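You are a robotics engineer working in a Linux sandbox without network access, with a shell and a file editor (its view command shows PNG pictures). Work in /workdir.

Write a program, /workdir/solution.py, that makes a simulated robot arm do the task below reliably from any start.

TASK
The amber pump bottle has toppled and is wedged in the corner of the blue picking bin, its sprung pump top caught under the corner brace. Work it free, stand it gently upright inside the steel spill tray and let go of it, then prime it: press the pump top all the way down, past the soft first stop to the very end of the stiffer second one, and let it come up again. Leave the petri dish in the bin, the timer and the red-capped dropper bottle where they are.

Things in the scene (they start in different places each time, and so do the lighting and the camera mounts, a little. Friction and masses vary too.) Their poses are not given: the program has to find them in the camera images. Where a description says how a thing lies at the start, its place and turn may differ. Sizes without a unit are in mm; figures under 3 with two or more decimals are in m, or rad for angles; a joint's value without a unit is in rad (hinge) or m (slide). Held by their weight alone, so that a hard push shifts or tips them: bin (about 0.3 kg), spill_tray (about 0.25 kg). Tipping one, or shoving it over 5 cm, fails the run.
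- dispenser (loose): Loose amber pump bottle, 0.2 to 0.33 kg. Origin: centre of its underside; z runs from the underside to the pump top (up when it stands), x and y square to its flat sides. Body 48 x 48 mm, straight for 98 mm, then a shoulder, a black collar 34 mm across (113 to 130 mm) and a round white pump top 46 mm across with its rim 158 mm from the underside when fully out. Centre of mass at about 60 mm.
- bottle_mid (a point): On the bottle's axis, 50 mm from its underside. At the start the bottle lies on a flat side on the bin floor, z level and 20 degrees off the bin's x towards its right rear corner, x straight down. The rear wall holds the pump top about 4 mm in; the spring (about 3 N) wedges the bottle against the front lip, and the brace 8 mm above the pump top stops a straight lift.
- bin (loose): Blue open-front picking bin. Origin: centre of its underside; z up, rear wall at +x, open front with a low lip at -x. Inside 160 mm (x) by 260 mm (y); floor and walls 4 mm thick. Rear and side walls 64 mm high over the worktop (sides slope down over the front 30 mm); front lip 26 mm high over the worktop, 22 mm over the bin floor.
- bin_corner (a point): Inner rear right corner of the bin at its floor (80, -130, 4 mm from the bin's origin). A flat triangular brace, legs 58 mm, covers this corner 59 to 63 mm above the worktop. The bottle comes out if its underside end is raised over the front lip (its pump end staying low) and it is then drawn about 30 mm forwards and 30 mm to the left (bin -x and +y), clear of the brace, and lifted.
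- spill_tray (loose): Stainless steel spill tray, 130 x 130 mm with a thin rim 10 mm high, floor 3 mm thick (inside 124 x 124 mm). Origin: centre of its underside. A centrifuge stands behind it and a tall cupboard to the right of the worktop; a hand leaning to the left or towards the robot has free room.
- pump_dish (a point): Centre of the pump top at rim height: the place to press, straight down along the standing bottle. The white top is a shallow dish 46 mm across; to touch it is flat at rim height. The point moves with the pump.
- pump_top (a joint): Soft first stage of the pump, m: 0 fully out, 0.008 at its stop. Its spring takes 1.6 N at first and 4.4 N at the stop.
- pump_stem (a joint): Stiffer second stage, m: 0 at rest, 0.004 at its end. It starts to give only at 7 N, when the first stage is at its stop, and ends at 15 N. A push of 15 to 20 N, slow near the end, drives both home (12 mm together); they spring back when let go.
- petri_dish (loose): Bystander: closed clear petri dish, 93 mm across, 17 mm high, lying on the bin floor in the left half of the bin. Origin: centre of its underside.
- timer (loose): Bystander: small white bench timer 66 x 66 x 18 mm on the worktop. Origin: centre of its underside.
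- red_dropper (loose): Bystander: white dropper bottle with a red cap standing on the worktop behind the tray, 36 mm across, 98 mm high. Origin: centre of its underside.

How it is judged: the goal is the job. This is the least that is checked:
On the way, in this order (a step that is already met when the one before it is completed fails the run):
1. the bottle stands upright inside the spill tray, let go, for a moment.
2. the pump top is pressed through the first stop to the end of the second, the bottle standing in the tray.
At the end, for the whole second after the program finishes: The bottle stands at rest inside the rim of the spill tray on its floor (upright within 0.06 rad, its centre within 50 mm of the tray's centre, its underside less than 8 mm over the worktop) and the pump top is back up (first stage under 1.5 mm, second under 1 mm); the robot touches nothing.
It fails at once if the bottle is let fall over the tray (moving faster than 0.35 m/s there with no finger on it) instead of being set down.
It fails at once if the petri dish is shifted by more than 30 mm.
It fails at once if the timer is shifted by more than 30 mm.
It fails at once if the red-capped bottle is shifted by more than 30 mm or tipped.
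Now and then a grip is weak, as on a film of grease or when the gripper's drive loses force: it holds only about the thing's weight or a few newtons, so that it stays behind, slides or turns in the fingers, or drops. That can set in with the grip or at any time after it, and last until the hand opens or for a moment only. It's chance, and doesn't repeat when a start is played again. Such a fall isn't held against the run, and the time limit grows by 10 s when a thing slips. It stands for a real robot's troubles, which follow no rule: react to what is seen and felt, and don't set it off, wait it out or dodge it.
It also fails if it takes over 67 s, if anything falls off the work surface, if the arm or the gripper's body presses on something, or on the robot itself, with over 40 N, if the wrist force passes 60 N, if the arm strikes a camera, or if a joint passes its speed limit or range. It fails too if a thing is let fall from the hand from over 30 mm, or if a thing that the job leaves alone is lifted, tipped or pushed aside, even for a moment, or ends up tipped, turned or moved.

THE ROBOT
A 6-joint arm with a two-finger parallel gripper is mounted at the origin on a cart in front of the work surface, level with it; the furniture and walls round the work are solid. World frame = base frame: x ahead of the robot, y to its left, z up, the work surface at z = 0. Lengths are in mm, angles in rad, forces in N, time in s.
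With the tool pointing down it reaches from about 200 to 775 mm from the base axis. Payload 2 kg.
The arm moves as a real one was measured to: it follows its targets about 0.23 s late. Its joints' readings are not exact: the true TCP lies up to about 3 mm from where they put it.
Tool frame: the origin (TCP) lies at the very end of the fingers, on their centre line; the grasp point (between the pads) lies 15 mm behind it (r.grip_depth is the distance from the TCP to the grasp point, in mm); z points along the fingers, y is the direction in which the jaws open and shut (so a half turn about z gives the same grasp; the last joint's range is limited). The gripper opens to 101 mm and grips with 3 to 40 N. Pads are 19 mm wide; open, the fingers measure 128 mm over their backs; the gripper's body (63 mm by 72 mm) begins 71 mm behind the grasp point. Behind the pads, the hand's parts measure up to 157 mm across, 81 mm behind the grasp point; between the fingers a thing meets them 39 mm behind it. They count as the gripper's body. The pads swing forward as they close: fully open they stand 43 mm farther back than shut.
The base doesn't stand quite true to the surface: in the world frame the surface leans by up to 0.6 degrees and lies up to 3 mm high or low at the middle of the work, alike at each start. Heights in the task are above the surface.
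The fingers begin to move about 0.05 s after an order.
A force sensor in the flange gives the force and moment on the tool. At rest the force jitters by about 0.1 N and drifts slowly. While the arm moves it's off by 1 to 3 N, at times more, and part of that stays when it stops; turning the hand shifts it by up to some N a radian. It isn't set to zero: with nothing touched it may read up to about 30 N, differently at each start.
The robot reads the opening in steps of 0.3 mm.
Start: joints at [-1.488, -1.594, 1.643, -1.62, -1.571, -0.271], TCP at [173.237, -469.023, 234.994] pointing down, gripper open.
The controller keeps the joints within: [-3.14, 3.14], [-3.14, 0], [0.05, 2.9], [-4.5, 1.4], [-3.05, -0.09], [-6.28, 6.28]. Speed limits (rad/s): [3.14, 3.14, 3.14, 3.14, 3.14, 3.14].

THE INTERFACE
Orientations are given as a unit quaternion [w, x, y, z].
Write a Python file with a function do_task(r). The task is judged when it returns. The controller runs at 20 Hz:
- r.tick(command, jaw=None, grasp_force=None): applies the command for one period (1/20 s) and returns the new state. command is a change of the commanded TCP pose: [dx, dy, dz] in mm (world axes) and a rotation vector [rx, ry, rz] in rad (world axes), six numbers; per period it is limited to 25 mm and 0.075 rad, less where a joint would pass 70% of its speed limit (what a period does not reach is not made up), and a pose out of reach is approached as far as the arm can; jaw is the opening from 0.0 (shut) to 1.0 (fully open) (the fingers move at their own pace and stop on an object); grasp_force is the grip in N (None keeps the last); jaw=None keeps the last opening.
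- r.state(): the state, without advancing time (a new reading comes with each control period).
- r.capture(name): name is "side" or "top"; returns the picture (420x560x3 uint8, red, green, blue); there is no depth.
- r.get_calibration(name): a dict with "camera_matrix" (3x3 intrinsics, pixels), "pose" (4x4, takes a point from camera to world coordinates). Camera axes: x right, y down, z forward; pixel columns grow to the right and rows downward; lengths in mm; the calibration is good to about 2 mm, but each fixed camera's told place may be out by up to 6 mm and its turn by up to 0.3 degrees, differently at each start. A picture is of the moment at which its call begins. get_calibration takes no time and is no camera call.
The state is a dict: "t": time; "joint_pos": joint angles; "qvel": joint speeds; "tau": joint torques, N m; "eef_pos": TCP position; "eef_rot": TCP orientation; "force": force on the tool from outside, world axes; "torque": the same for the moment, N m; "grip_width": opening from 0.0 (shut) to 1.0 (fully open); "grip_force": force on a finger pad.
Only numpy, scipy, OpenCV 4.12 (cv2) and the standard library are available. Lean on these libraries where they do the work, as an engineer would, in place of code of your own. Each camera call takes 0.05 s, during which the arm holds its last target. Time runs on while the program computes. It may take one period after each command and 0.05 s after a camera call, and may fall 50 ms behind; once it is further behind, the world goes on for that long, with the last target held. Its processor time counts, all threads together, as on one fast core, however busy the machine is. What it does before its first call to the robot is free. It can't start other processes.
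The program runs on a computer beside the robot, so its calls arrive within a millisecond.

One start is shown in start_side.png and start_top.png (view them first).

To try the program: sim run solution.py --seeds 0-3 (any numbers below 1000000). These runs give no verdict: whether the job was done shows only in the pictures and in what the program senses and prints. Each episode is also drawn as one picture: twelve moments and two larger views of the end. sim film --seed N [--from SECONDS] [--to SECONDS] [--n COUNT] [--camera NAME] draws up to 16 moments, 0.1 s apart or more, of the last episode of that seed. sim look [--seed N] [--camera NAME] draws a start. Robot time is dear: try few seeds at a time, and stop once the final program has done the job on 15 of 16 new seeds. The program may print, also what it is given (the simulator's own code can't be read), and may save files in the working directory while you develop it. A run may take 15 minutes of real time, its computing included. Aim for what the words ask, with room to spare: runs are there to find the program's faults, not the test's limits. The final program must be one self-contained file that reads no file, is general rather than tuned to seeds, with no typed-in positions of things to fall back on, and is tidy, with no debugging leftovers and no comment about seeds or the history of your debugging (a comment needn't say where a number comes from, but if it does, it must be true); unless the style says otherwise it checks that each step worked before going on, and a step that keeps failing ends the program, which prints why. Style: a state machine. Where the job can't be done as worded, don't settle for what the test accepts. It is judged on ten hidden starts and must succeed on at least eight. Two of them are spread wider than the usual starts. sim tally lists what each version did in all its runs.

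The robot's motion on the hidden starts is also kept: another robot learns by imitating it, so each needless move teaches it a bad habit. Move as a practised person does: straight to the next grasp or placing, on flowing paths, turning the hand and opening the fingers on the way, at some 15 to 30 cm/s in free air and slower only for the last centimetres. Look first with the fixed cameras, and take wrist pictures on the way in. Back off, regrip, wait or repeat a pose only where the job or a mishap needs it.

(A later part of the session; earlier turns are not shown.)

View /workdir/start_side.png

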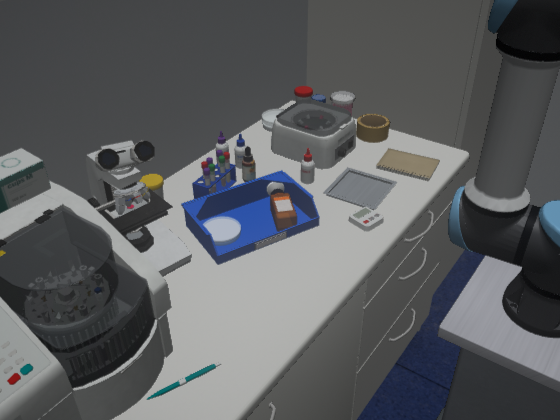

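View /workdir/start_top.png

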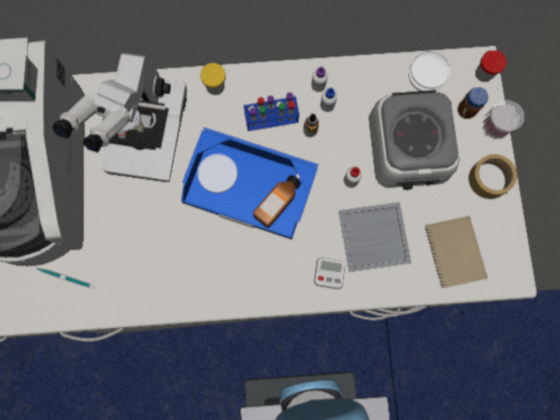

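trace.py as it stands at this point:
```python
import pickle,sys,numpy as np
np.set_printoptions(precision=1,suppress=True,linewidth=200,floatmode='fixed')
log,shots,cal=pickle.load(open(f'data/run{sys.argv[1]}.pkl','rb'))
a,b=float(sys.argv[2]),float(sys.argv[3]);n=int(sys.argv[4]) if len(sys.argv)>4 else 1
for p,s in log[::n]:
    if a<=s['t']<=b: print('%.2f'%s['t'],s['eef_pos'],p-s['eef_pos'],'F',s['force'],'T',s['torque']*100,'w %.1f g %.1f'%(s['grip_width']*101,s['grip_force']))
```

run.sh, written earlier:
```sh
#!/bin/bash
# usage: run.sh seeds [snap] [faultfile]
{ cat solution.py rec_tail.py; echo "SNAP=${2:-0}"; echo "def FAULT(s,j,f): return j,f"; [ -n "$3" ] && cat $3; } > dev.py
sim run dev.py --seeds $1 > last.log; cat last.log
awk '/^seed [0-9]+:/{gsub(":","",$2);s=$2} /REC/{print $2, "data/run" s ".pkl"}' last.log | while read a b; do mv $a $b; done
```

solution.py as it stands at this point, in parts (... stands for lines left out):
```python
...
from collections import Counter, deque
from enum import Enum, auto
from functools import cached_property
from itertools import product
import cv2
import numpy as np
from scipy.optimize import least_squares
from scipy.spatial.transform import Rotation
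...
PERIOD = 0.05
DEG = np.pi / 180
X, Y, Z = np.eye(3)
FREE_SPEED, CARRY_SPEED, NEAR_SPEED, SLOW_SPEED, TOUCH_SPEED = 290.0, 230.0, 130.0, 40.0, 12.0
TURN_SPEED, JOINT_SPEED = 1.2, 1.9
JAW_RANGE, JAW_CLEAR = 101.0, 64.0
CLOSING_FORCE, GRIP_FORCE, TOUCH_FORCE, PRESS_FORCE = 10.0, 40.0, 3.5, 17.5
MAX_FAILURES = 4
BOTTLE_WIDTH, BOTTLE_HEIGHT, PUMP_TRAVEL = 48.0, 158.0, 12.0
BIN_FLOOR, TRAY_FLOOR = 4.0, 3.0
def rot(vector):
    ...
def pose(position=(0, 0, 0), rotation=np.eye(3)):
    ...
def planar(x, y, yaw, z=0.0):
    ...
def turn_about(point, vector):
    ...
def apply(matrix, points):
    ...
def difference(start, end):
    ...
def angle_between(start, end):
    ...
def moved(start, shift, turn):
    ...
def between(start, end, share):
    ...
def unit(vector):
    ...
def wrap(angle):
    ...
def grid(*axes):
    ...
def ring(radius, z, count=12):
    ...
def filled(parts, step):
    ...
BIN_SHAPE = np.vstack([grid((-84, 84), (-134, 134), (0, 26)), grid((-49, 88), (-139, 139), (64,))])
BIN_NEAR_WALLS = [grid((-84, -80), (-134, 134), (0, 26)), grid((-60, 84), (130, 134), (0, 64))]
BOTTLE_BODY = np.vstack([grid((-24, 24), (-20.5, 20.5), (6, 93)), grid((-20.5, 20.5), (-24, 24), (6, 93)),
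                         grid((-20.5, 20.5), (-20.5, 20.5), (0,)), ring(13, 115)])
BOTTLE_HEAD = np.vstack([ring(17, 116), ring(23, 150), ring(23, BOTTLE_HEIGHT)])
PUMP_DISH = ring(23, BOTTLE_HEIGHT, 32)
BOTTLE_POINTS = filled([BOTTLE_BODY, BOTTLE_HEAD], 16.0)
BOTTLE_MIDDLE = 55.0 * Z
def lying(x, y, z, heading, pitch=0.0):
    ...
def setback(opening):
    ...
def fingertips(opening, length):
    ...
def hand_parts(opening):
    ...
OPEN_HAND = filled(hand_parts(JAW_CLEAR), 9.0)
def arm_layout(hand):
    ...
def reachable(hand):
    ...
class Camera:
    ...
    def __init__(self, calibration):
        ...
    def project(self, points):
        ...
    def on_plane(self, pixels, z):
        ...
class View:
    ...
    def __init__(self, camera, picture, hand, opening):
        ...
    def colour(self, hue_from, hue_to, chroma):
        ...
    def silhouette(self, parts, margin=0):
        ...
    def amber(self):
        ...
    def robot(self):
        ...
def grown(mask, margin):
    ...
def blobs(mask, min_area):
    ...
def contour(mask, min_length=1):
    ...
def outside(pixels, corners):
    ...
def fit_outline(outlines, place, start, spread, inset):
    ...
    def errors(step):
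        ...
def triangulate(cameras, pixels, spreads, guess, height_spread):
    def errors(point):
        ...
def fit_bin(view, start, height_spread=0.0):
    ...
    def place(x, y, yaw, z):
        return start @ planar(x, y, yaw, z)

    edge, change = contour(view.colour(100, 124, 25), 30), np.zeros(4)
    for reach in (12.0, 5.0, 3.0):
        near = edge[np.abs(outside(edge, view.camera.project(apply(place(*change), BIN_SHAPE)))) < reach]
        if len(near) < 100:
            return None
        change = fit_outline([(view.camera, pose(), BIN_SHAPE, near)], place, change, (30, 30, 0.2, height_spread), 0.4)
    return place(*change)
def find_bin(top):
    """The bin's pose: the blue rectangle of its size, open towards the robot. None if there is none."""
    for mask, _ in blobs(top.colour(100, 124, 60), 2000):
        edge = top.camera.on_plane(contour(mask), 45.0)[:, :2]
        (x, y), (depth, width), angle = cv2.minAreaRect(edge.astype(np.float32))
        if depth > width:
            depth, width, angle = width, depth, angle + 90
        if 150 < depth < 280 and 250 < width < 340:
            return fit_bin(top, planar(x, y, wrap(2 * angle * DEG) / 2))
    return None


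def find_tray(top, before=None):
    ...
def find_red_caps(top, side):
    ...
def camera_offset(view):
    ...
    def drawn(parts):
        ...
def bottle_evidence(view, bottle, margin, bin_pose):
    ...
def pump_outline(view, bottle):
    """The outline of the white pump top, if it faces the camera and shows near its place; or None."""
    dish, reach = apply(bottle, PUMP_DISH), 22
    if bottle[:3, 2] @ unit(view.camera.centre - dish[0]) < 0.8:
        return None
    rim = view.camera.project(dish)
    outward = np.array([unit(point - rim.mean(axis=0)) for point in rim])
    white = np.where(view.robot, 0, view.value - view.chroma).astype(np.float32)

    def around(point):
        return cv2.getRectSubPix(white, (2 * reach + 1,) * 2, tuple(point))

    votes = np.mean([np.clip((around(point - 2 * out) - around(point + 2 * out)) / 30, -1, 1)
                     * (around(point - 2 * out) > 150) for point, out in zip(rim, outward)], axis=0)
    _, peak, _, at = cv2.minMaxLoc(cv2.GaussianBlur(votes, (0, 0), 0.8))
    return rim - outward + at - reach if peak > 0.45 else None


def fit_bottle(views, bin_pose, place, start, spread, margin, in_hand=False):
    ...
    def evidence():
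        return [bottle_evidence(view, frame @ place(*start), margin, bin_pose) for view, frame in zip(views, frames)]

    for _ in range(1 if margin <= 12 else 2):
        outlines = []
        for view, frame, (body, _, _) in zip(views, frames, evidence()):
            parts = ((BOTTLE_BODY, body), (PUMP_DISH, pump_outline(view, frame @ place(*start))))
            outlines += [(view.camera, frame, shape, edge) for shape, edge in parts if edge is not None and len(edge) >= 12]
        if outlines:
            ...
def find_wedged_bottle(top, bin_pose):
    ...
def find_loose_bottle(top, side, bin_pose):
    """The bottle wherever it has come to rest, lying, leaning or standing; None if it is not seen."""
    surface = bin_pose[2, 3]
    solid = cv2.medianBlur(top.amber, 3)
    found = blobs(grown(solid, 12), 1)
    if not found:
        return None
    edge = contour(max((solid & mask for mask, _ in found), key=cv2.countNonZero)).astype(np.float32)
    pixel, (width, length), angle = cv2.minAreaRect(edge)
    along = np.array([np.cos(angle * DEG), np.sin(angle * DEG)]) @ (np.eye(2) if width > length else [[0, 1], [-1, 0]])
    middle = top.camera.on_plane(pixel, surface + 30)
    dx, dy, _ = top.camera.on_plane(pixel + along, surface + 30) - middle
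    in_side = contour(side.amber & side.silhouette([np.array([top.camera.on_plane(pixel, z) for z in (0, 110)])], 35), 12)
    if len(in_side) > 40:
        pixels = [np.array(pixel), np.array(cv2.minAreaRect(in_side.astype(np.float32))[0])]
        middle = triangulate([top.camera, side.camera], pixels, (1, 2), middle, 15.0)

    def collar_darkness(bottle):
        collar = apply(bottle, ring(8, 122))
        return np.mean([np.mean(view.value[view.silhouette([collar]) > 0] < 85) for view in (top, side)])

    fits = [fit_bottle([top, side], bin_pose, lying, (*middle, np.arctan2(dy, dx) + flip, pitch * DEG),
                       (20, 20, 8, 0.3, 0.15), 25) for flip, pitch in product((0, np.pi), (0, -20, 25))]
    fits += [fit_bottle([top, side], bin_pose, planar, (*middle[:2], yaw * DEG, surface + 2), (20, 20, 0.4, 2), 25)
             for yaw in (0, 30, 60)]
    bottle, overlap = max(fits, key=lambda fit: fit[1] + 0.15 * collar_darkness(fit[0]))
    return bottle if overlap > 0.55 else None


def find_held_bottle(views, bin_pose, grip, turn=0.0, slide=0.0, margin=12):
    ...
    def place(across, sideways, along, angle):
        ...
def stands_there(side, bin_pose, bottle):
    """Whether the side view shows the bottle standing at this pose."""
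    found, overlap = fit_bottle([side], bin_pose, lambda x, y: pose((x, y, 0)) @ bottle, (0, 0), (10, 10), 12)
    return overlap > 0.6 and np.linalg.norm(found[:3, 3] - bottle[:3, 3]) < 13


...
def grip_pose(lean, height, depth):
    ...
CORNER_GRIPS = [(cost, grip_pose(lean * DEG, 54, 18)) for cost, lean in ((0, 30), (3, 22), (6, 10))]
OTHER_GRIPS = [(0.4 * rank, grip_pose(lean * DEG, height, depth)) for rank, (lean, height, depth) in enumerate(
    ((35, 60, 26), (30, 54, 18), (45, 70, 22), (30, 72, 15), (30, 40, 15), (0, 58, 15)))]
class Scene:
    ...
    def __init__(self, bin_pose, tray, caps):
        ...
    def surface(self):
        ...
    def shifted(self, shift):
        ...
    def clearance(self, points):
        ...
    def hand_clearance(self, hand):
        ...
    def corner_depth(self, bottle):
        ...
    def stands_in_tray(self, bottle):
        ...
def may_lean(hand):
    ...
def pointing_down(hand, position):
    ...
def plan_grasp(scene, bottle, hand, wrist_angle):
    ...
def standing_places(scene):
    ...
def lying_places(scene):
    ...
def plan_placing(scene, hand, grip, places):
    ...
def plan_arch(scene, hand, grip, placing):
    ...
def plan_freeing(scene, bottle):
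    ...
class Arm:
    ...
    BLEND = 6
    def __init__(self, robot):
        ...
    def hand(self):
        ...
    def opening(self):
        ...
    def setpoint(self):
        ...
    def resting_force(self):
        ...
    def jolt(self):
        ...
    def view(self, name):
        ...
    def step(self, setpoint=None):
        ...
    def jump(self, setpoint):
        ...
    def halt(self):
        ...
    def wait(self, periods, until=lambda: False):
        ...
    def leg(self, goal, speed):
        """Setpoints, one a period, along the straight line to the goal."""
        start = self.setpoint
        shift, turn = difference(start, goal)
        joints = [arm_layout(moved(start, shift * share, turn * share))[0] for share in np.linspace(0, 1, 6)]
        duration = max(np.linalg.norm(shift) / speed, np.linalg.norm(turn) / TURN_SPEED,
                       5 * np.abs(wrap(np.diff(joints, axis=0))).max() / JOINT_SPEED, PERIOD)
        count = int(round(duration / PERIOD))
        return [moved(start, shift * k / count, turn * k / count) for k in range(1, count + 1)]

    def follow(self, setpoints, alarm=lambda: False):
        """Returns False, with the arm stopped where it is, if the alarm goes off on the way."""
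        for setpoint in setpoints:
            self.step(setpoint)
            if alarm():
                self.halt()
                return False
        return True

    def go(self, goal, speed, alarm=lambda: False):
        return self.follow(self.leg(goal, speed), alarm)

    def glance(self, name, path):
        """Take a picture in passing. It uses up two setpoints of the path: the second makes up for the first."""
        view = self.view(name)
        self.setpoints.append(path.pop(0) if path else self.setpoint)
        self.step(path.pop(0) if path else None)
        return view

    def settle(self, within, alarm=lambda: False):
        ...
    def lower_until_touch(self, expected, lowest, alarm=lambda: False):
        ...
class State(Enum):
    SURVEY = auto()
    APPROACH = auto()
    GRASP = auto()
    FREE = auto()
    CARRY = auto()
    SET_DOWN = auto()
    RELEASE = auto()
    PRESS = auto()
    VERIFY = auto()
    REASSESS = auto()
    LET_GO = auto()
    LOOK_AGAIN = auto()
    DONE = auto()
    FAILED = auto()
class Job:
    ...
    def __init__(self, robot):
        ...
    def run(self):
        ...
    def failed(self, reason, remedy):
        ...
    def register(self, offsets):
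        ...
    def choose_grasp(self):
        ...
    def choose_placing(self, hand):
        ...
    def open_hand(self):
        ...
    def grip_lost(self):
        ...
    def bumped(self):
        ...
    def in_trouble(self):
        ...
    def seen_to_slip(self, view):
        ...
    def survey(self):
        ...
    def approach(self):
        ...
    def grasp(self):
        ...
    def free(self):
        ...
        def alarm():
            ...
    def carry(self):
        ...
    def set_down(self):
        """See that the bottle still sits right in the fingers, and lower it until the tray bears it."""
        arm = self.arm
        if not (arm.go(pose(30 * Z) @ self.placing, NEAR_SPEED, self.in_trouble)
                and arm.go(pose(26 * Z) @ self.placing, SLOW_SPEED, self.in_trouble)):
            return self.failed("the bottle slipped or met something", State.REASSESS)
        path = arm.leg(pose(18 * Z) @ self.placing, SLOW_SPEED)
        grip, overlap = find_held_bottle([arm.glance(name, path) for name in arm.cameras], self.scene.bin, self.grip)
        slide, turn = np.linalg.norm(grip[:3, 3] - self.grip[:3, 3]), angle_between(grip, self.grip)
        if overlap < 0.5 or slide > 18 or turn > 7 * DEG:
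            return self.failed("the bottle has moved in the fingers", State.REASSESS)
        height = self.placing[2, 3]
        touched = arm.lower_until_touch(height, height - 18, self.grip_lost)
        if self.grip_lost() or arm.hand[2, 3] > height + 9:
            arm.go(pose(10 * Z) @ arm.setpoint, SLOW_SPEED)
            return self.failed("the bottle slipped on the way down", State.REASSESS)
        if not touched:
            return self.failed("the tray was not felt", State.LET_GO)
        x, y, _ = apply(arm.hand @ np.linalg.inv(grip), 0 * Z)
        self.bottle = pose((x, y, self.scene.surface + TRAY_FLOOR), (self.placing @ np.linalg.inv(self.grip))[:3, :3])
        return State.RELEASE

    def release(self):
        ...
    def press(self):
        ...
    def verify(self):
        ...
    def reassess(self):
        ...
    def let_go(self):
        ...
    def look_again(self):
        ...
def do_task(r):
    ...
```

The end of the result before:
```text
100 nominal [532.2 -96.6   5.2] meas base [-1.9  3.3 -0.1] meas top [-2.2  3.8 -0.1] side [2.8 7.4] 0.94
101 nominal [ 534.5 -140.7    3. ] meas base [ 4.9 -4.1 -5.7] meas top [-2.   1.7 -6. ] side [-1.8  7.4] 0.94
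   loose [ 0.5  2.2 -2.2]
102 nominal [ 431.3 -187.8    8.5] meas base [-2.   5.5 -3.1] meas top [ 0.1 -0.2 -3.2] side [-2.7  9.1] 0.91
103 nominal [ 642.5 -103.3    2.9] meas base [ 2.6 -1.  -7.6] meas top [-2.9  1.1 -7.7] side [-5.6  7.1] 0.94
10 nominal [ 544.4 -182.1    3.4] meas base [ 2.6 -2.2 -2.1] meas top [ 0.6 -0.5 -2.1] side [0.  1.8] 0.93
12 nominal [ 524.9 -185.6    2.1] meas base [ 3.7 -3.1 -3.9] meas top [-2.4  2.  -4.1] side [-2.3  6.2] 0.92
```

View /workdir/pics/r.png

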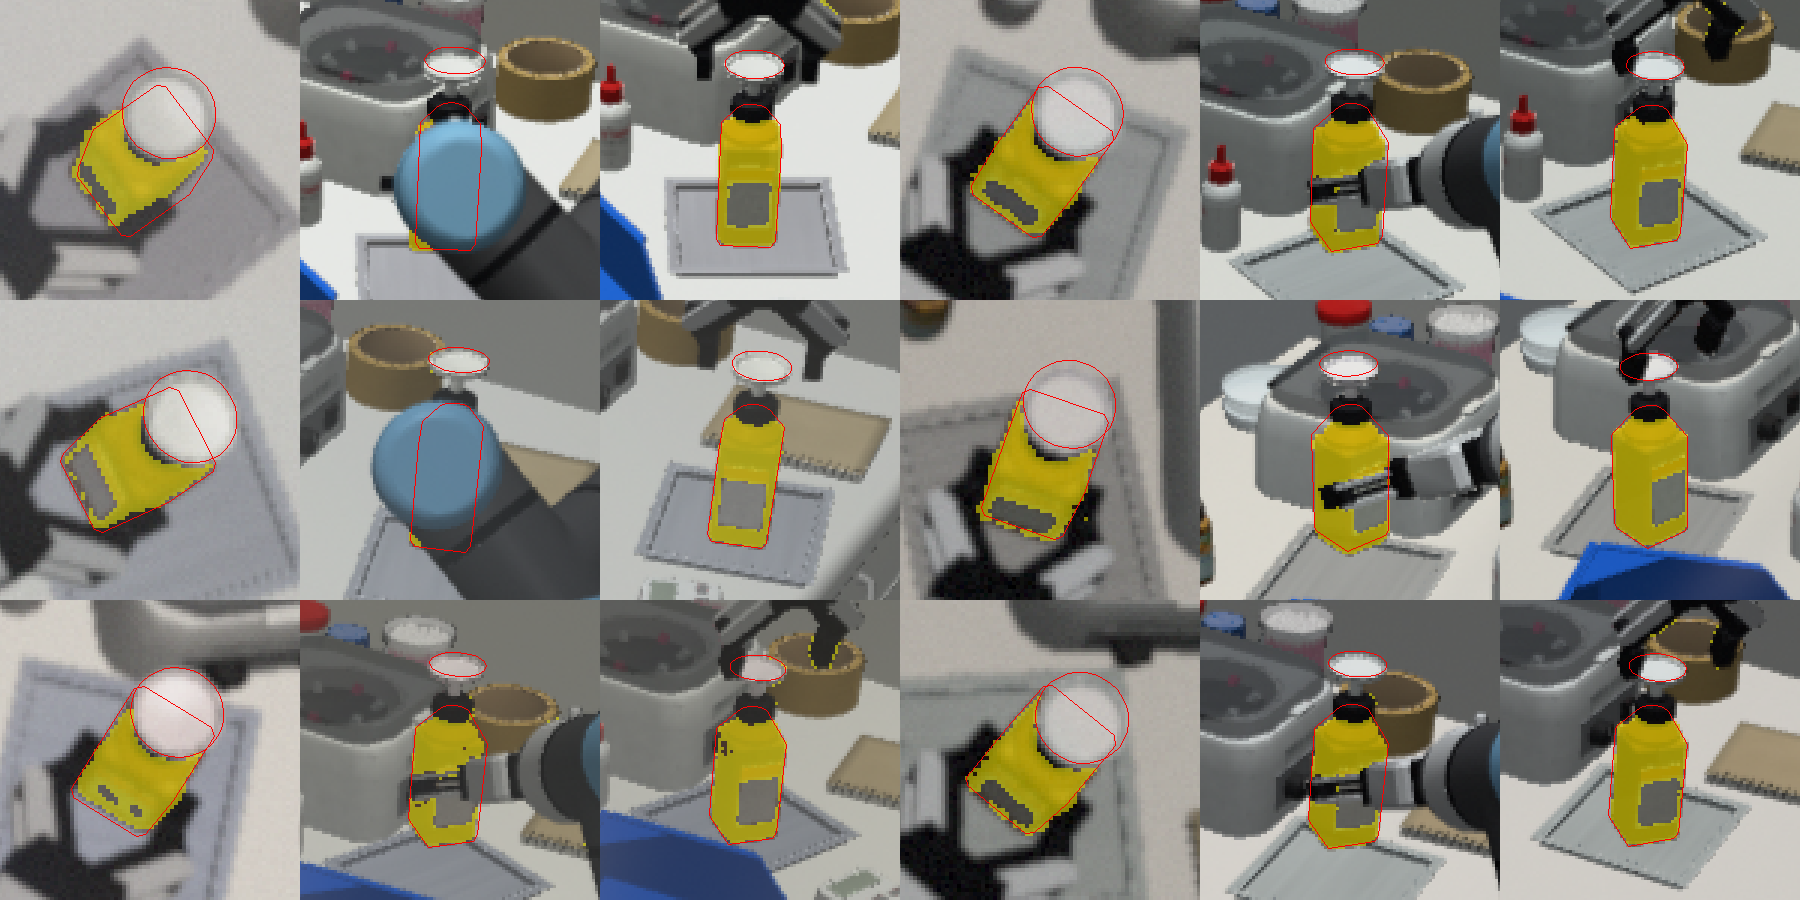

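```bash
cd /workdir; python3 - <<'E'
s=open('solution.py').read()
def rep(a,b):
    global s
    assert s.count(a)==1,(a,s.count(a)); s=s.replace(a,b)
rep('''    return overlap > 0.6 and np.linalg.norm(found[:3, 3] - bottle[:3, 3]) < 13
''','''    seen, expected = side.camera.project([found[:3, 3], bottle[:3, 3]])
    return overlap > 0.6 and np.linalg.norm(seen - expected) < 6.5
''')
rep("x, y, _ = apply(arm.hand @ np.linalg.inv(grip), 0 * Z)","x, y, _ = apply(arm.hand @ np.linalg.inv(grip), BOTTLE_HEIGHT / 2 * Z)")
a=s.index('        joints = [arm_layout(moved(start, shift * share');b=s.index('    def follow(')
s=s[:a]+'''        shares = np.linspace(0, 1, 9)
        joints = [arm_layout(moved(start, shift * share, turn * share))[0] for share in shares]
        least = max(np.linalg.norm(shift) / speed, np.linalg.norm(turn) / TURN_SPEED, PERIOD) * shares[1]
        times = np.cumsum(np.r_[0, np.maximum(np.abs(wrap(np.diff(joints, axis=0))).max(axis=1) / JOINT_SPEED, least)])
        ticks = np.linspace(0, times[-1], round(times[-1] / PERIOD) + 1)[1:]
        return [moved(start, shift * share, turn * share) for share in np.interp(ticks, times, shares)]

'''+s[b:]
rep('''            outlines += [(view.camera, frame, shape, edge) for shape, edge in parts if edge is not None and len(edge) >= 12]
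''','''            outlines += [(view.camera, frame, shape, edge) for shape, edge in parts if len(edge) >= 12]
''')
rep('''shows near its place; or None."""''','''shows near its place; else empty."""''')
rep('''< 0.8:
        return None
''','''< 0.8:
        return []
''')
rep("if peak > 0.45 else None","if peak > 0.45 else []")
rep('''    in_side = contour(side.amber & side.silhouette([np.array([top.camera.on_plane(pixel, z) for z in (0, 110)])], 35), 12)
''','''    line_of_sight = np.array([top.camera.on_plane(pixel, z) for z in (0, 110)])
    in_side = contour(side.amber & side.silhouette([line_of_sight], 35), 12)
''')
open('solution.py','w').write(s)
E
python3 trace.py 102 3.5 4.6 2;  python3 trace.py 102 8.3 9.4; sed -n 760,1090p solution.py
```

```text
3.54 [542.0  71.7  46.5] [ -0.1   0.2 -15.8] F [ 5.8 -5.3 -0.7] T [ -7.0 -92.9  -3.1] w 64.0 g 0.0
3.64 [542.0  71.8  38.9] [ -0.0   0.1 -10.3] F [ 6.4 -4.5 -0.8] T [ -8.5 -93.1  -1.3] w 64.0 g 0.0
3.74 [541.9  71.8  33.7] [-0.0  0.0 -5.1] F [ 5.6 -4.7 -0.4] T [ -8.0 -94.2  -2.0] w 64.0 g 0.0
3.84 [541.9  71.9  30.9] [ 0.0  0.0 -2.3] F [ 6.1 -5.6 -0.1] T [ -9.1 -91.7  -1.9] w 64.0 g 0.0
3.94 [541.9  71.9  29.6] [ 0.0  0.0 -1.0] F [ 5.9 -4.8 -0.4] T [ -8.9 -92.2  -3.4] w 58.9 g 0.0
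4.04 [541.9  71.8  29.1] [ 0.0  0.1 -0.5] F [ 4.7 -5.9  5.2] T [-5.3  5.4  4.6] w 48.1 g 9.3
4.14 [542.1  71.8  29.4] [-0.2  0.3 -0.6] F [ 5.5 -5.4 10.1] T [ 6.4 69.8  8.4] w 47.2 g 40.2
4.24 [542.1  71.8  29.4] [-0.3  1.6  0.4] F [ 5.5 -6.1  8.9] T [-18.0  59.3  26.6] w 47.2 g 40.1
4.34 [541.9  72.4  29.6] [-0.3  3.4  2.1] F [ 5.3 -6.1  1.5] T [-33.7 -48.4  12.7] w 47.2 g 39.5
4.44 [541.7  73.8  30.2] [-0.4  5.2  4.0] F [ 6.0 -6.3 -2.9] T [ -26.4 -131.1    3.5] w 47.2 g 39.2
4.54 [541.5  76.0  31.7] [-0.5  6.2  5.0] F [ 5.5 -5.2 -2.7] T [ -24.3 -135.5    1.4] w 47.2 g 39.2
8.34 [ 431.6 -187.5   72.0] [-0.3 -0.4 -8.8] F [ 5.8 -3.7 -3.7] T [215.6  80.5  -0.5] w 47.2 g 39.5
8.39 [ 431.5 -187.6   69.9] [-0.2 -0.3 -8.5] F [ 6.2 -4.0 -4.0] T [215.4  80.0   2.0] w 47.2 g 39.5
8.44 [ 431.5 -187.7   67.8] [-0.1 -0.2 -7.9] F [ 5.6 -4.1 -3.9] T [218.0  80.3  -0.1] w 47.2 g 39.5
8.49 [ 431.4 -187.8   65.9] [-0.1 -0.2 -7.3] F [ 5.1 -5.5 -5.2] T [231.3 110.7  -6.7] w 47.2 g 40.2
8.54 [ 431.4 -187.8   64.0] [-0.1 -0.1 -6.5] F [ 5.4 -4.6 -4.0] T [212.9  78.7   1.0] w 47.2 g 39.4
8.59 [ 431.4 -187.8   62.3] [-0.0 -0.1 -5.6] F [ 5.5 -3.7 -3.7] T [204.0  71.8   4.2] w 47.2 g 39.1
8.64 [ 431.4 -187.9   61.1] [-0.0  0.0 -5.0] F [ 5.4 -3.6  0.4] T [122.0  41.2  -0.4] w 47.2 g 39.4
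8.69 [ 431.4 -187.9   59.8] [-0.0  0.0  1.3] F [ 5.1 -3.1 -0.5] T [133.2  46.5   1.9] w 47.2 g 39.5
8.74 [ 431.4 -187.9   59.0] [ 0.0 -0.0  2.1] F [ 5.4 -3.7 -1.1] T [149.3  52.0   2.2] w 47.2 g 39.5
8.79 [ 431.3 -187.9   59.0] [ 0.1 -0.0  2.2] F [ 5.3 -4.0 -1.2] T [147.5  55.9   0.9] w 52.2 g 0.0
8.84 [ 431.4 -187.9   59.5] [ 0.0 -0.0  1.7] F [ 5.2 -3.5 -0.7] T [143.6  53.3  -0.0] w 58.6 g 0.0
8.89 [ 431.4 -187.9   59.9] [-0.1  0.2  2.1] F [ 5.0 -3.4 -0.6] T [143.1  53.1   1.9] w 64.9 g 0.0
8.94 [ 431.4 -187.9   60.3] [-0.3  0.7  3.6] F [ 4.8 -3.9 -0.8] T [144.5  54.0  -0.6] w 65.9 g 0.0
8.99 [ 431.3 -187.8   60.8] [-0.5  1.4  5.8] F [ 5.1 -3.7 -1.3] T [146.8  54.4   0.1] w 65.9 g 0.0
9.04 [ 431.3 -187.7   61.5] [-0.8  2.2  8.7] F [ 5.1 -3.9 -1.6] T [149.2  56.0   0.3] w 65.9 g 0.0
9.09 [ 431.3 -187.3   62.8] [-1.2  3.1 12.0] F [ 6.3 -3.9 -2.1] T [149.9  55.7   0.4] w 65.9 g 0.0
9.14 [ 431.3 -186.9   64.7] [-1.8  4.1 15.6] F [ 5.7 -3.9 -1.7] T [149.9  56.3   0.9] w 65.9 g 0.0
9.19 [ 431.5 -186.3   67.3] [-2.5  5.0 18.4] F [ 4.8 -4.8 -2.4] T [148.8  55.7  -0.8] w 65.9 g 0.0
9.24 [ 431.7 -185.6   70.6] [-3.3  5.7 20.5] F [ 5.3 -5.1 -2.8] T [145.3  53.7   0.1] w 65.9 g 0.0
9.29 [ 432.0 -184.7   74.6] [-4.0  6.3 22.0] F [ 4.9 -4.8 -0.5] T [140.9  51.2   1.5] w 65.9 g 0.0
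9.34 [ 432.1 -183.8   79.0] [-4.8  6.9 23.1] F [ 5.2 -3.2 -0.5] T [136.7  50.4   1.4] w 65.9 g 0.0
9.39 [ 432.2 -182.7   83.7] [-5.3  7.3 23.8] F [ 5.2 -3.8 -1.9] T [132.2  49.3   1.3] w 65.9 g 0.0
        """Lower the TCP, slowest about the expected height. Returns whether something bore against the hand."""
        zero = self.resting_force()
        while self.setpoint[2, 3] > lowest and not alarm():
            speed = SLOW_SPEED if self.setpoint[2, 3] > expected + 5 else TOUCH_SPEED
            self.step(pose(-speed * PERIOD * Z) @ self.setpoint)
            if self.state["force"][2] - zero[2] > TOUCH_FORCE:
                self.halt()
                return True
            zero += 0.3 * (self.resting_force() - zero)
        self.halt()
        return False


# ---------------------------------------------------------------- the job

class State(Enum):
    SURVEY = auto()
    APPROACH = auto()
    GRASP = auto()
    FREE = auto()
    CARRY = auto()
    SET_DOWN = auto()
    RELEASE = auto()
    PRESS = auto()
    VERIFY = auto()
    REASSESS = auto()
    LET_GO = auto()
    LOOK_AGAIN = auto()
    DONE = auto()
    FAILED = auto()


class Job:
    """One method for each state; each does its step, checks it and returns the next state."""

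    def __init__(self, robot):
        self.arm = Arm(robot)
        self.home = self.arm.hand
        self.state = State.SURVEY
        self.failures = Counter()
        self.scene = None
        self.landmark = self.sightings = None   # a point of the bin, and its pixel in each camera
        self.registered = False                 # whether the cameras have been matched to the hand
        self.bottle = None                      # the bottle's pose when it was last at rest
        self.grip = None                        # the TCP in the bottle's frame
        self.held_width = BOTTLE_WIDTH
        self.freeing = []                       # TCP poses that work the bottle out of the corner
        self.placing = None                     # the TCP with the bottle put down in the tray
        self.upright = False                    # whether it is to be put down upright
        self.primed = False

    def run(self):
        while self.state not in (State.DONE, State.FAILED):
            self.state = getattr(self, self.state.name.lower())()

    def failed(self, reason, remedy):
        self.failures[self.state] += 1
        print(f"{self.arm.state['t']:.1f} s, {self.state.name}: {reason}")
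        if self.failures[self.state] < MAX_FAILURES:
            return remedy
        print(f"Giving up: {self.state.name} keeps failing.")
        return State.FAILED

    def register(self, offsets):
        """Move the scene to where both cameras, with their offsets if known, put the landmark."""
        cameras = list(self.arm.cameras.values())
        for camera, offset in zip(cameras, offsets):
            camera.offset = np.zeros(2) if offset is None else offset
        spreads = [2.5 if offset is None else 0.5 for offset in offsets]
        landmark = triangulate(cameras, self.sightings, spreads, self.landmark - self.scene.surface * Z, 3.0)
        for camera, pixel in zip(cameras, self.sightings):
            camera.offset = camera.offset + pixel - camera.project(landmark)
        shift = landmark - self.landmark
        self.landmark, self.bottle, self.scene = landmark, pose(shift) @ self.bottle, self.scene.shifted(shift)

    def choose_grasp(self):
        grasp = plan_grasp(self.scene, self.bottle, self.arm.setpoint, self.arm.state["joint_pos"][5])
        if grasp is None:
            return self.failed("there is no room to grasp the bottle", self.state)
        self.bottle, self.grip = grasp
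        self.primed = False
        return State.APPROACH

    def choose_placing(self, hand):
        """Plan to stand the bottle up or, if this grip doesn't allow that, to lay it down for a new one."""
        self.placing = plan_placing(self.scene, hand, self.grip, standing_places(self.scene))
        self.upright = self.placing is not None
        if not self.upright:
            self.placing = plan_placing(self.scene, hand, self.grip, lying_places(self.scene))

    def open_hand(self):
        arm = self.arm
        arm.jaw = JAW_CLEAR + 2
        arm.wait(12, until=lambda: arm.opening > BOTTLE_WIDTH + 8)

    def grip_lost(self):
        return abs(self.arm.opening - self.held_width) > 5 or self.arm.state["grip_force"] < 0.3

    def bumped(self):
        return self.arm.jolt() > 12

    def in_trouble(self):
        return self.grip_lost() or self.arm.jolt() > 20

    def seen_to_slip(self, view):
        """Whether either end of the bottle's body is off its place in a side view."""
        grip, overlap = find_held_bottle([view], self.scene.bin, self.grip)
        expected, seen = (view.camera.project(apply(view.hand @ np.linalg.inv(each), [0 * Z, 90 * Z]))
                          for each in (self.grip, grip))
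        return overlap < 0.5 or np.linalg.norm(seen - expected, axis=1).max() > 4.5

    def survey(self):
        top, side = self.arm.view("top"), self.arm.view("side")
        in_top, tray = find_bin(top), find_tray(top)
        in_side = None if in_top is None else fit_bin(side, in_top, 15.0)
        if in_side is None or tray is None:
            return self.failed("the bin or the tray is not seen", State.SURVEY)
        self.bottle = find_wedged_bottle(top, in_top)
        if self.bottle is None:
            return self.failed("the bottle is not seen in the bin", State.SURVEY)
        self.scene = Scene(in_top, tray, find_red_caps(top, side))
        self.landmark = apply(self.bottle, BOTTLE_MIDDLE)
        in_bin = apply(np.linalg.inv(self.scene.bin), self.landmark)
        self.sightings = []
        for view, bin_pose in ((top, in_top), (side, in_side)):
            self.sightings.append(view.camera.project(apply(bin_pose, in_bin)))
            view.camera.backdrop = view.image.copy()
            view.camera.backdrop[view.silhouette([apply(bin_pose, BIN_SHAPE)]) > 0] = 255
        self.register([None, None])
        return self.choose_grasp()

    def approach(self):
        """Sweep in over the bottle, matching the cameras to the fingers on the way, and go down astride it."""
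        arm = self.arm
        arm.jaw = JAW_CLEAR
        over = pose(80 * Z) @ self.bottle @ self.grip
        over[2, 3] = max(over[2, 3], apply(self.bottle, BOTTLE_HEAD)[:, 2].max() + 35)
        turned = pose(between(arm.setpoint, over, 0.75)[:3, 3], over[:3, :3])
        if not arm.go(turned, FREE_SPEED, self.bumped):
            return self.failed("the hand bumped into something", State.LOOK_AGAIN)
        path = arm.leg(over, CARRY_SPEED)
        if not self.registered:
            arm.follow(path[:-4])
            path = path[-4:]
            offsets = [camera_offset(arm.glance(name, path)) for name in arm.cameras]
            self.registered = offsets[0] is not None
            self.register(offsets)
        grasp = self.bottle @ self.grip
        if not (arm.follow(path, self.bumped) and arm.go(pose(60 * Z) @ grasp, NEAR_SPEED, self.bumped)
                and arm.go(pose(25 * Z) @ grasp, NEAR_SPEED, self.bumped)
                and arm.go(grasp, 2 * SLOW_SPEED, lambda: arm.jolt() > 5) and arm.settle(3.0, lambda: arm.jolt() > 5)):
            return self.failed("a finger met something on the way down", State.LOOK_AGAIN)
        return State.GRASP

    def grasp(self):
        """Close softly, since the pads swing forward as they close, and then grip hard."""
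        arm = self.arm
        arm.jaw, arm.grip_force = 0.0, CLOSING_FORCE
        arm.step()
        self.freeing = [each @ self.grip for each in plan_freeing(self.scene, self.bottle)]
        self.choose_placing(self.freeing[-1] if self.freeing else arm.setpoint)
        arm.wait(12, until=lambda: arm.state["grip_force"] > CLOSING_FORCE / 2 or arm.opening < 40)
        arm.grip_force = GRIP_FORCE
        arm.wait(6, until=lambda: arm.state["grip_force"] > GRIP_FORCE * 0.75 and arm.opening < BOTTLE_WIDTH + 2)
        self.held_width = arm.opening
        if abs(self.held_width - BOTTLE_WIDTH) > 5 or self.placing is None:
            return self.failed("the fingers have no usable hold on the bottle", State.LET_GO)
        if arm.state["grip_force"] < GRIP_FORCE / 2:
            self.open_hand()
            return self.failed("the grip is weak", State.GRASP)
        return State.FREE if self.freeing else State.CARRY

    def free(self):
        """Raise the underside over the lip, see that it has come up, and draw the bottle from under the brace."""
        arm = self.arm

        def alarm():
            return self.in_trouble() or arm.state["grip_force"] < GRIP_FORCE / 4

        raised, clear, drawn = self.freeing
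        if arm.go(raised, SLOW_SPEED, alarm) and arm.go(clear, 1.3 * SLOW_SPEED, alarm):
            path = arm.leg(drawn, 2 * SLOW_SPEED)
            if not self.seen_to_slip(arm.glance("side", path)) and arm.follow(path, alarm):
                return State.CARRY
        return self.failed("the bottle did not come with the fingers", State.LET_GO)

    def carry(self):
        """Lift the bottle and take it over the tray, turning it on the way."""
        arm = self.arm
        first, second = plan_arch(self.scene, arm.setpoint, self.grip, self.placing)
        path = arm.leg(first, 0.8 * CARRY_SPEED)
        if self.freeing:
            # A bottle that has slipped could still be under the brace and would lift the bin.
            self.freeing, rest = [], path[3:]
            if not arm.follow(path[:3], self.in_trouble) or self.seen_to_slip(arm.glance("side", rest)):
                return self.failed("the bottle slipped on leaving the corner", State.LET_GO)
            path = rest
        if arm.follow(path, self.in_trouble) and arm.go(second, CARRY_SPEED, self.in_trouble):
            return State.SET_DOWN
        return self.failed("the bottle slipped or met something", State.REASSESS)

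    def set_down(self):
        """See that the bottle still sits right in the fingers, and lower it until the tray bears it."""
        arm = self.arm
        if not (arm.go(pose(30 * Z) @ self.placing, NEAR_SPEED, self.in_trouble)
                and arm.go(pose(26 * Z) @ self.placing, SLOW_SPEED, self.in_trouble)):
            return self.failed("the bottle slipped or met something", State.REASSESS)
        path = arm.leg(pose(18 * Z) @ self.placing, SLOW_SPEED)
        grip, overlap = find_held_bottle([arm.glance(name, path) for name in arm.cameras], self.scene.bin, self.grip)
        slide, turn = np.linalg.norm(grip[:3, 3] - self.grip[:3, 3]), angle_between(grip, self.grip)
        if overlap < 0.5 or slide > 18 or turn > 7 * DEG:
            return self.failed("the bottle has moved in the fingers", State.REASSESS)
        height = self.placing[2, 3]
        touched = arm.lower_until_touch(height, height - 18, self.grip_lost)
        if self.grip_lost() or arm.hand[2, 3] > height + 9:
            arm.go(pose(10 * Z) @ arm.setpoint, SLOW_SPEED)
            return self.failed("the bottle slipped on the way down", State.REASSESS)
        if not touched:
            return self.failed("the tray was not felt", State.LET_GO)
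        x, y, _ = apply(arm.hand @ np.linalg.inv(grip), BOTTLE_HEIGHT / 2 * Z)
        self.bottle = pose((x, y, self.scene.surface + TRAY_FLOOR), (self.placing @ np.linalg.inv(self.grip))[:3, :3])
        return State.RELEASE

    def release(self):
        """Let go, slide the open fingers up past the pump and see that the bottle stands."""
        arm = self.arm
        self.open_hand()
        if not self.upright:
            return State.LOOK_AGAIN
        top, away = apply(self.bottle, BOTTLE_HEIGHT * Z), unit(arm.setpoint[:3, 2] * (-1, -1, 0))
        over = pointing_down(arm.setpoint, top + 25 * Z)
        beside = pose(top + 30 * away + 25 * Z, between(arm.setpoint, over, 0.75)[:3, :3])
        if not arm.go(beside, CARRY_SPEED, self.bumped):
            return self.failed("the hand bumped into something", State.LOOK_AGAIN)
        path = arm.leg(over, NEAR_SPEED)
        arm.follow(path[:-2])
        if not stands_there(arm.glance("side", path[-2:]), self.scene.bin, self.bottle):
            return self.failed("the bottle does not stand where it was put", State.LOOK_AGAIN)
        return State.PRESS

    def press(self):
        """Push the pump top down with the shut fingertips, through both stages to the end, and let it up."""
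        arm = self.arm
        top = apply(self.bottle, BOTTLE_HEIGHT * Z)
        over = pointing_down(arm.setpoint, top + 25 * Z)
        arm.wait(10, until=lambda: arm.hand[2, 3] + setback(arm.opening) > top[2] + 5)
        arm.jaw = 0.0
        if not (arm.go(over, CARRY_SPEED, self.bumped) and arm.go(pose(-19 * Z) @ over, 1.5 * SLOW_SPEED, self.bumped)):
            return self.failed("the hand bumped into something", State.LOOK_AGAIN)
        arm.wait(20, until=lambda: arm.opening < 3 and arm.hand[2, 3] < top[2] + 12)
        zero, pushes, heights = arm.resting_force()[2], [0.0], [arm.hand[2, 3]]
        while pushes[-1] < PRESS_FORCE and arm.setpoint[2, 3] > top[2] - PUMP_TRAVEL - 14:
            speed = np.clip(23 - 2.0 * pushes[-1], 3.0, 22.0)
            arm.jump(pose(-speed * PERIOD * Z) @ arm.setpoint)
            pushes.append(arm.state["force"][2] - zero)
            heights.append(arm.hand[2, 3])
        for _ in range(3):      # keep it on the stop for a moment, without the push growing
            arm.jump(pose(-0.5 * Z) @ pose((*top[:2], heights[-1]), over[:3, :3]))
        # The push passes 6 N between the two stages, about the second one's 4 mm short of the end.
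        second_stage = heights[np.argmax(np.array(pushes) > 6)] - heights[-1]
        self.primed = pushes[-1] >= PRESS_FORCE and 2.5 < second_stage < 7
        arm.go(pose(10 * Z) @ over, 2.5 * SLOW_SPEED)
        return State.VERIFY if self.primed else self.failed("the pump's end stop was not felt", State.LOOK_AGAIN)

    def verify(self):
        self.arm.settle(8.0)
        if stands_there(self.arm.view("side"), self.scene.bin, self.bottle):
            print("The bottle stands in the tray, primed.")
            return State.DONE
        return self.failed("the bottle does not stand where it was put", State.LOOK_AGAIN)

    def reassess(self):
        """Stop and see how the bottle sits in the fingers now, if it is still there."""
        arm = self.arm
        arm.halt()
        arm.wait(12, until=lambda: arm.opening < 3)
        if arm.opening < 3:
            return State.LOOK_AGAIN
        self.held_width = arm.opening
        views = [arm.view(name) for name in arm.cameras]
        slides = (0, 25) if self.held_width > BOTTLE_WIDTH - 5 else (50, 75)
        grip, overlap = max((find_held_bottle(views, self.scene.bin, self.grip, turn * DEG, slide, 25)
                             for turn, slide in product((0, -30, 30, -60, 60), slides)), key=lambda fit: fit[1])
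        if overlap < 0.55:
            return self.failed("the bottle is not seen in the fingers", State.LET_GO)
        self.grip = grip
        self.choose_placing(arm.setpoint)
        if self.placing is None:
            return self.failed("the bottle cannot be put in the tray with this grip", State.LET_GO)
        return State.CARRY

    def let_go(self):
        """Put down whatever the fingers hold, right where they are."""
        arm = self.arm
        arm.halt()
        arm.wait(6)
        if arm.opening > 3 and arm.hand[2, 3] > self.scene.surface + 30:
            arm.lower_until_touch(self.scene.surface + 20, self.scene.surface + 26, lambda: arm.opening < 3)
        if arm.opening > 3:
            self.open_hand()
        return State.LOOK_AGAIN

    def look_again(self):
        """Take the hand out of the cameras' way and find the things afresh."""
        arm = self.arm
        aside = between(self.home, pose(self.scene.tray[:3, 3]), 0.3)[:2, 3]
        arm.go(pose(max(self.scene.surface + 190 - arm.setpoint[2, 3], 0) * Z) @ arm.setpoint, CARRY_SPEED)
        arm.jaw = JAW_CLEAR
        arm.go(pointing_down(arm.setpoint, (*aside, self.home[2, 3])), FREE_SPEED)
        arm.settle(30.0)
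        top, side = arm.view("top"), arm.view("side")
        bin_pose, tray = fit_bin(top, self.scene.bin), find_tray(top, self.scene.tray)
        self.scene.bin = self.scene.bin if bin_pose is None else bin_pose
        self.scene.tray = self.scene.tray if tray is None else tray
        bottle = find_loose_bottle(top, side, self.scene.bin)
        if bottle is None:
            return self.failed("the bottle is not seen", State.LOOK_AGAIN)
        self.bottle = bottle
        if self.scene.stands_in_tray(bottle):
            self.bottle[2, 3] = self.scene.surface + TRAY_FLOOR
            return State.VERIFY if self.primed else State.PRESS
        return self.choose_grasp()


def do_task(r):
    Job(r).run()
```

```bash
cd /workdir; python3 - <<'E'
s=open('solution.py').read()
def rep(a,b):
    global s
    assert s.count(a)==1,(a,s.count(a)); s=s.replace(a,b)
a=s.index('        path = arm.leg(pose(18 * Z) @ self.placing');b=s.index('        if not touched:')
s=s[:a]+'''        grip, height = self.grip_if_straight(arm.leg(pose(18 * Z) @ self.placing, SLOW_SPEED)), self.placing[2, 3]
        if grip is None:
            return self.failed("the bottle has moved in the fingers", State.REASSESS)
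        touched = arm.lower_until_touch(height, height - 18, self.grip_lost)
        if self.grip_lost():
            return self.failed("the bottle slipped on the way down", State.REASSESS)
        if arm.hand[2, 3] > height + 7:
            # It has slid down onto the tray, which will do, or has turned and meets it with an edge.
            grip = self.grip_if_straight([])
            if grip is None:
                arm.go(pose(10 * Z) @ arm.setpoint, SLOW_SPEED)
                return self.failed("the bottle has turned in the fingers", State.REASSESS)
'''+s[b:]
rep('''    def survey(self):
''','''    def grip_if_straight(self, path):
        """The grip seen by both cameras along the path; None if the bottle has turned or slid off the pads."""
        views = [self.arm.glance(name, path) for name in self.arm.cameras]
        grip, overlap = find_held_bottle(views, self.scene.bin, self.grip)
        straight = angle_between(grip, self.grip) < 7 * DEG and abs(grip[0, 3] - self.grip[0, 3]) < 14
        return grip if overlap > 0.5 and straight else None

    def survey(self):
''')
rep('''            arm.follow(path[:-4])
            path = path[-4:]
            offsets = [camera_offset(arm.glance(name, path)) for name in arm.cameras]
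            self.registered = offsets[0] is not None
            self.register(offsets)
''','''            arm.follow(path[:-4])
            path = path[-4:]
            self.match_cameras(path)
        if not self.registered:
            arm.settle(10.0)
            self.match_cameras(path)
''')
rep('''    def choose_grasp(self):
''','''    def match_cameras(self, path):
        """Look at the fingertips along the path, to learn where the things lie as the arm measures it."""
        top, side = (camera_offset(self.arm.glance(name, path)) for name in self.arm.cameras)
        self.registered = top is not None
        self.register([top, side])

    def choose_grasp(self):
''')
rep('''    def glance(self, name, path):
        """Take a picture in passing. It uses up two setpoints of the path: the second makes up for the first."""''','''    def glance(self, name, path):
        """Take a picture in passing, using up two setpoints of the path: a double step makes up for the pause."""''')
rep('''        if not (arm.go(over, CARRY_SPEED, self.bumped) and arm.go(pose(-19 * Z) @ over, 1.5 * SLOW_SPEED, self.bumped)):
''','''        if not (arm.go(over, CARRY_SPEED, self.bumped)
                and arm.go(pose(-19 * Z) @ over, 1.5 * SLOW_SPEED, self.bumped)):
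''')
open('solution.py','w').write(s)
E
awk 'length>120{print FILENAME": "FNR}' solution.py; md5sum solution.py; ./run.sh 200-203 | grep -v -e REC -e drawn -e printed; python3 check.py 200 201 202 203
```

View /workdir/pics/r.png

```text
5da58bb0663af48bb87edb511d732de3  solution.py
seed 200: ran (15.62 s, 0.07 s of it while the program computed)
  peaks (forces smoothed over 0.04 s; joint_speed as a share of its limit): {'wrist_N': 19.82, 'joint_speed': 0.62}
    The bottle stands in the tray, primed.
seed 201: ran (14.73 s, 0.08 s of it while the program computed)
  peaks (forces smoothed over 0.04 s; joint_speed as a share of its limit): {'wrist_N': 20.05, 'joint_speed': 0.61}
    The bottle stands in the tray, primed.
seed 202: ran (15.38 s, 0.08 s of it while the program computed)
  peaks (forces smoothed over 0.04 s; joint_speed as a share of its limit): {'wrist_N': 18.75, 'joint_speed': 0.6}
    The bottle stands in the tray, primed.
seed 203: ran (14.98 s, 0.08 s of it while the program computed)
  peaks (forces smoothed over 0.04 s; joint_speed as a share of its limit): {'wrist_N': 20.71, 'joint_speed': 0.61}
    The bottle stands in the tray, primed.
4 run
200 surf 1.6 bin [ 1.  -0.6] dish [ 0.3 -0.4] | bottle-tray [1.  6.8] ov 0.92 press off [-0.  8.] peak 19.7 travel 12.9 zend 148.4 | slip [1.5, 2.8] held 0.87 3 0.8
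201 surf 0.8 bin [ 0.9 -0.2] dish [ 0.3 -0.1] | bottle-tray [0.1 1.1] ov 0.84 press off [-0.6  1.7] peak 20.1 travel 13.3 zend 148.3 | slip [0.5, 0.1] held 0.93 3 1.6
202 surf 2.0 bin [ 1.3 -0.8] dish [0.2 0.2] | bottle-tray [-1.7  4. ] ov 0.93 press off [-4.8  7.4] peak 18.8 travel 13.2 zend 148.6 | slip [1.4, 1.6] held 0.91 7 3.6
203 surf 0.7 bin [ 1.1 -0.1] dish [0.2 0.1] | bottle-tray [0.5 3.6] ov 0.83 press off [-3.4  8. ] peak 20.5 travel 12.3 zend 148.1 | slip [1.6, 1.4] held 0.90 10 2.3
```

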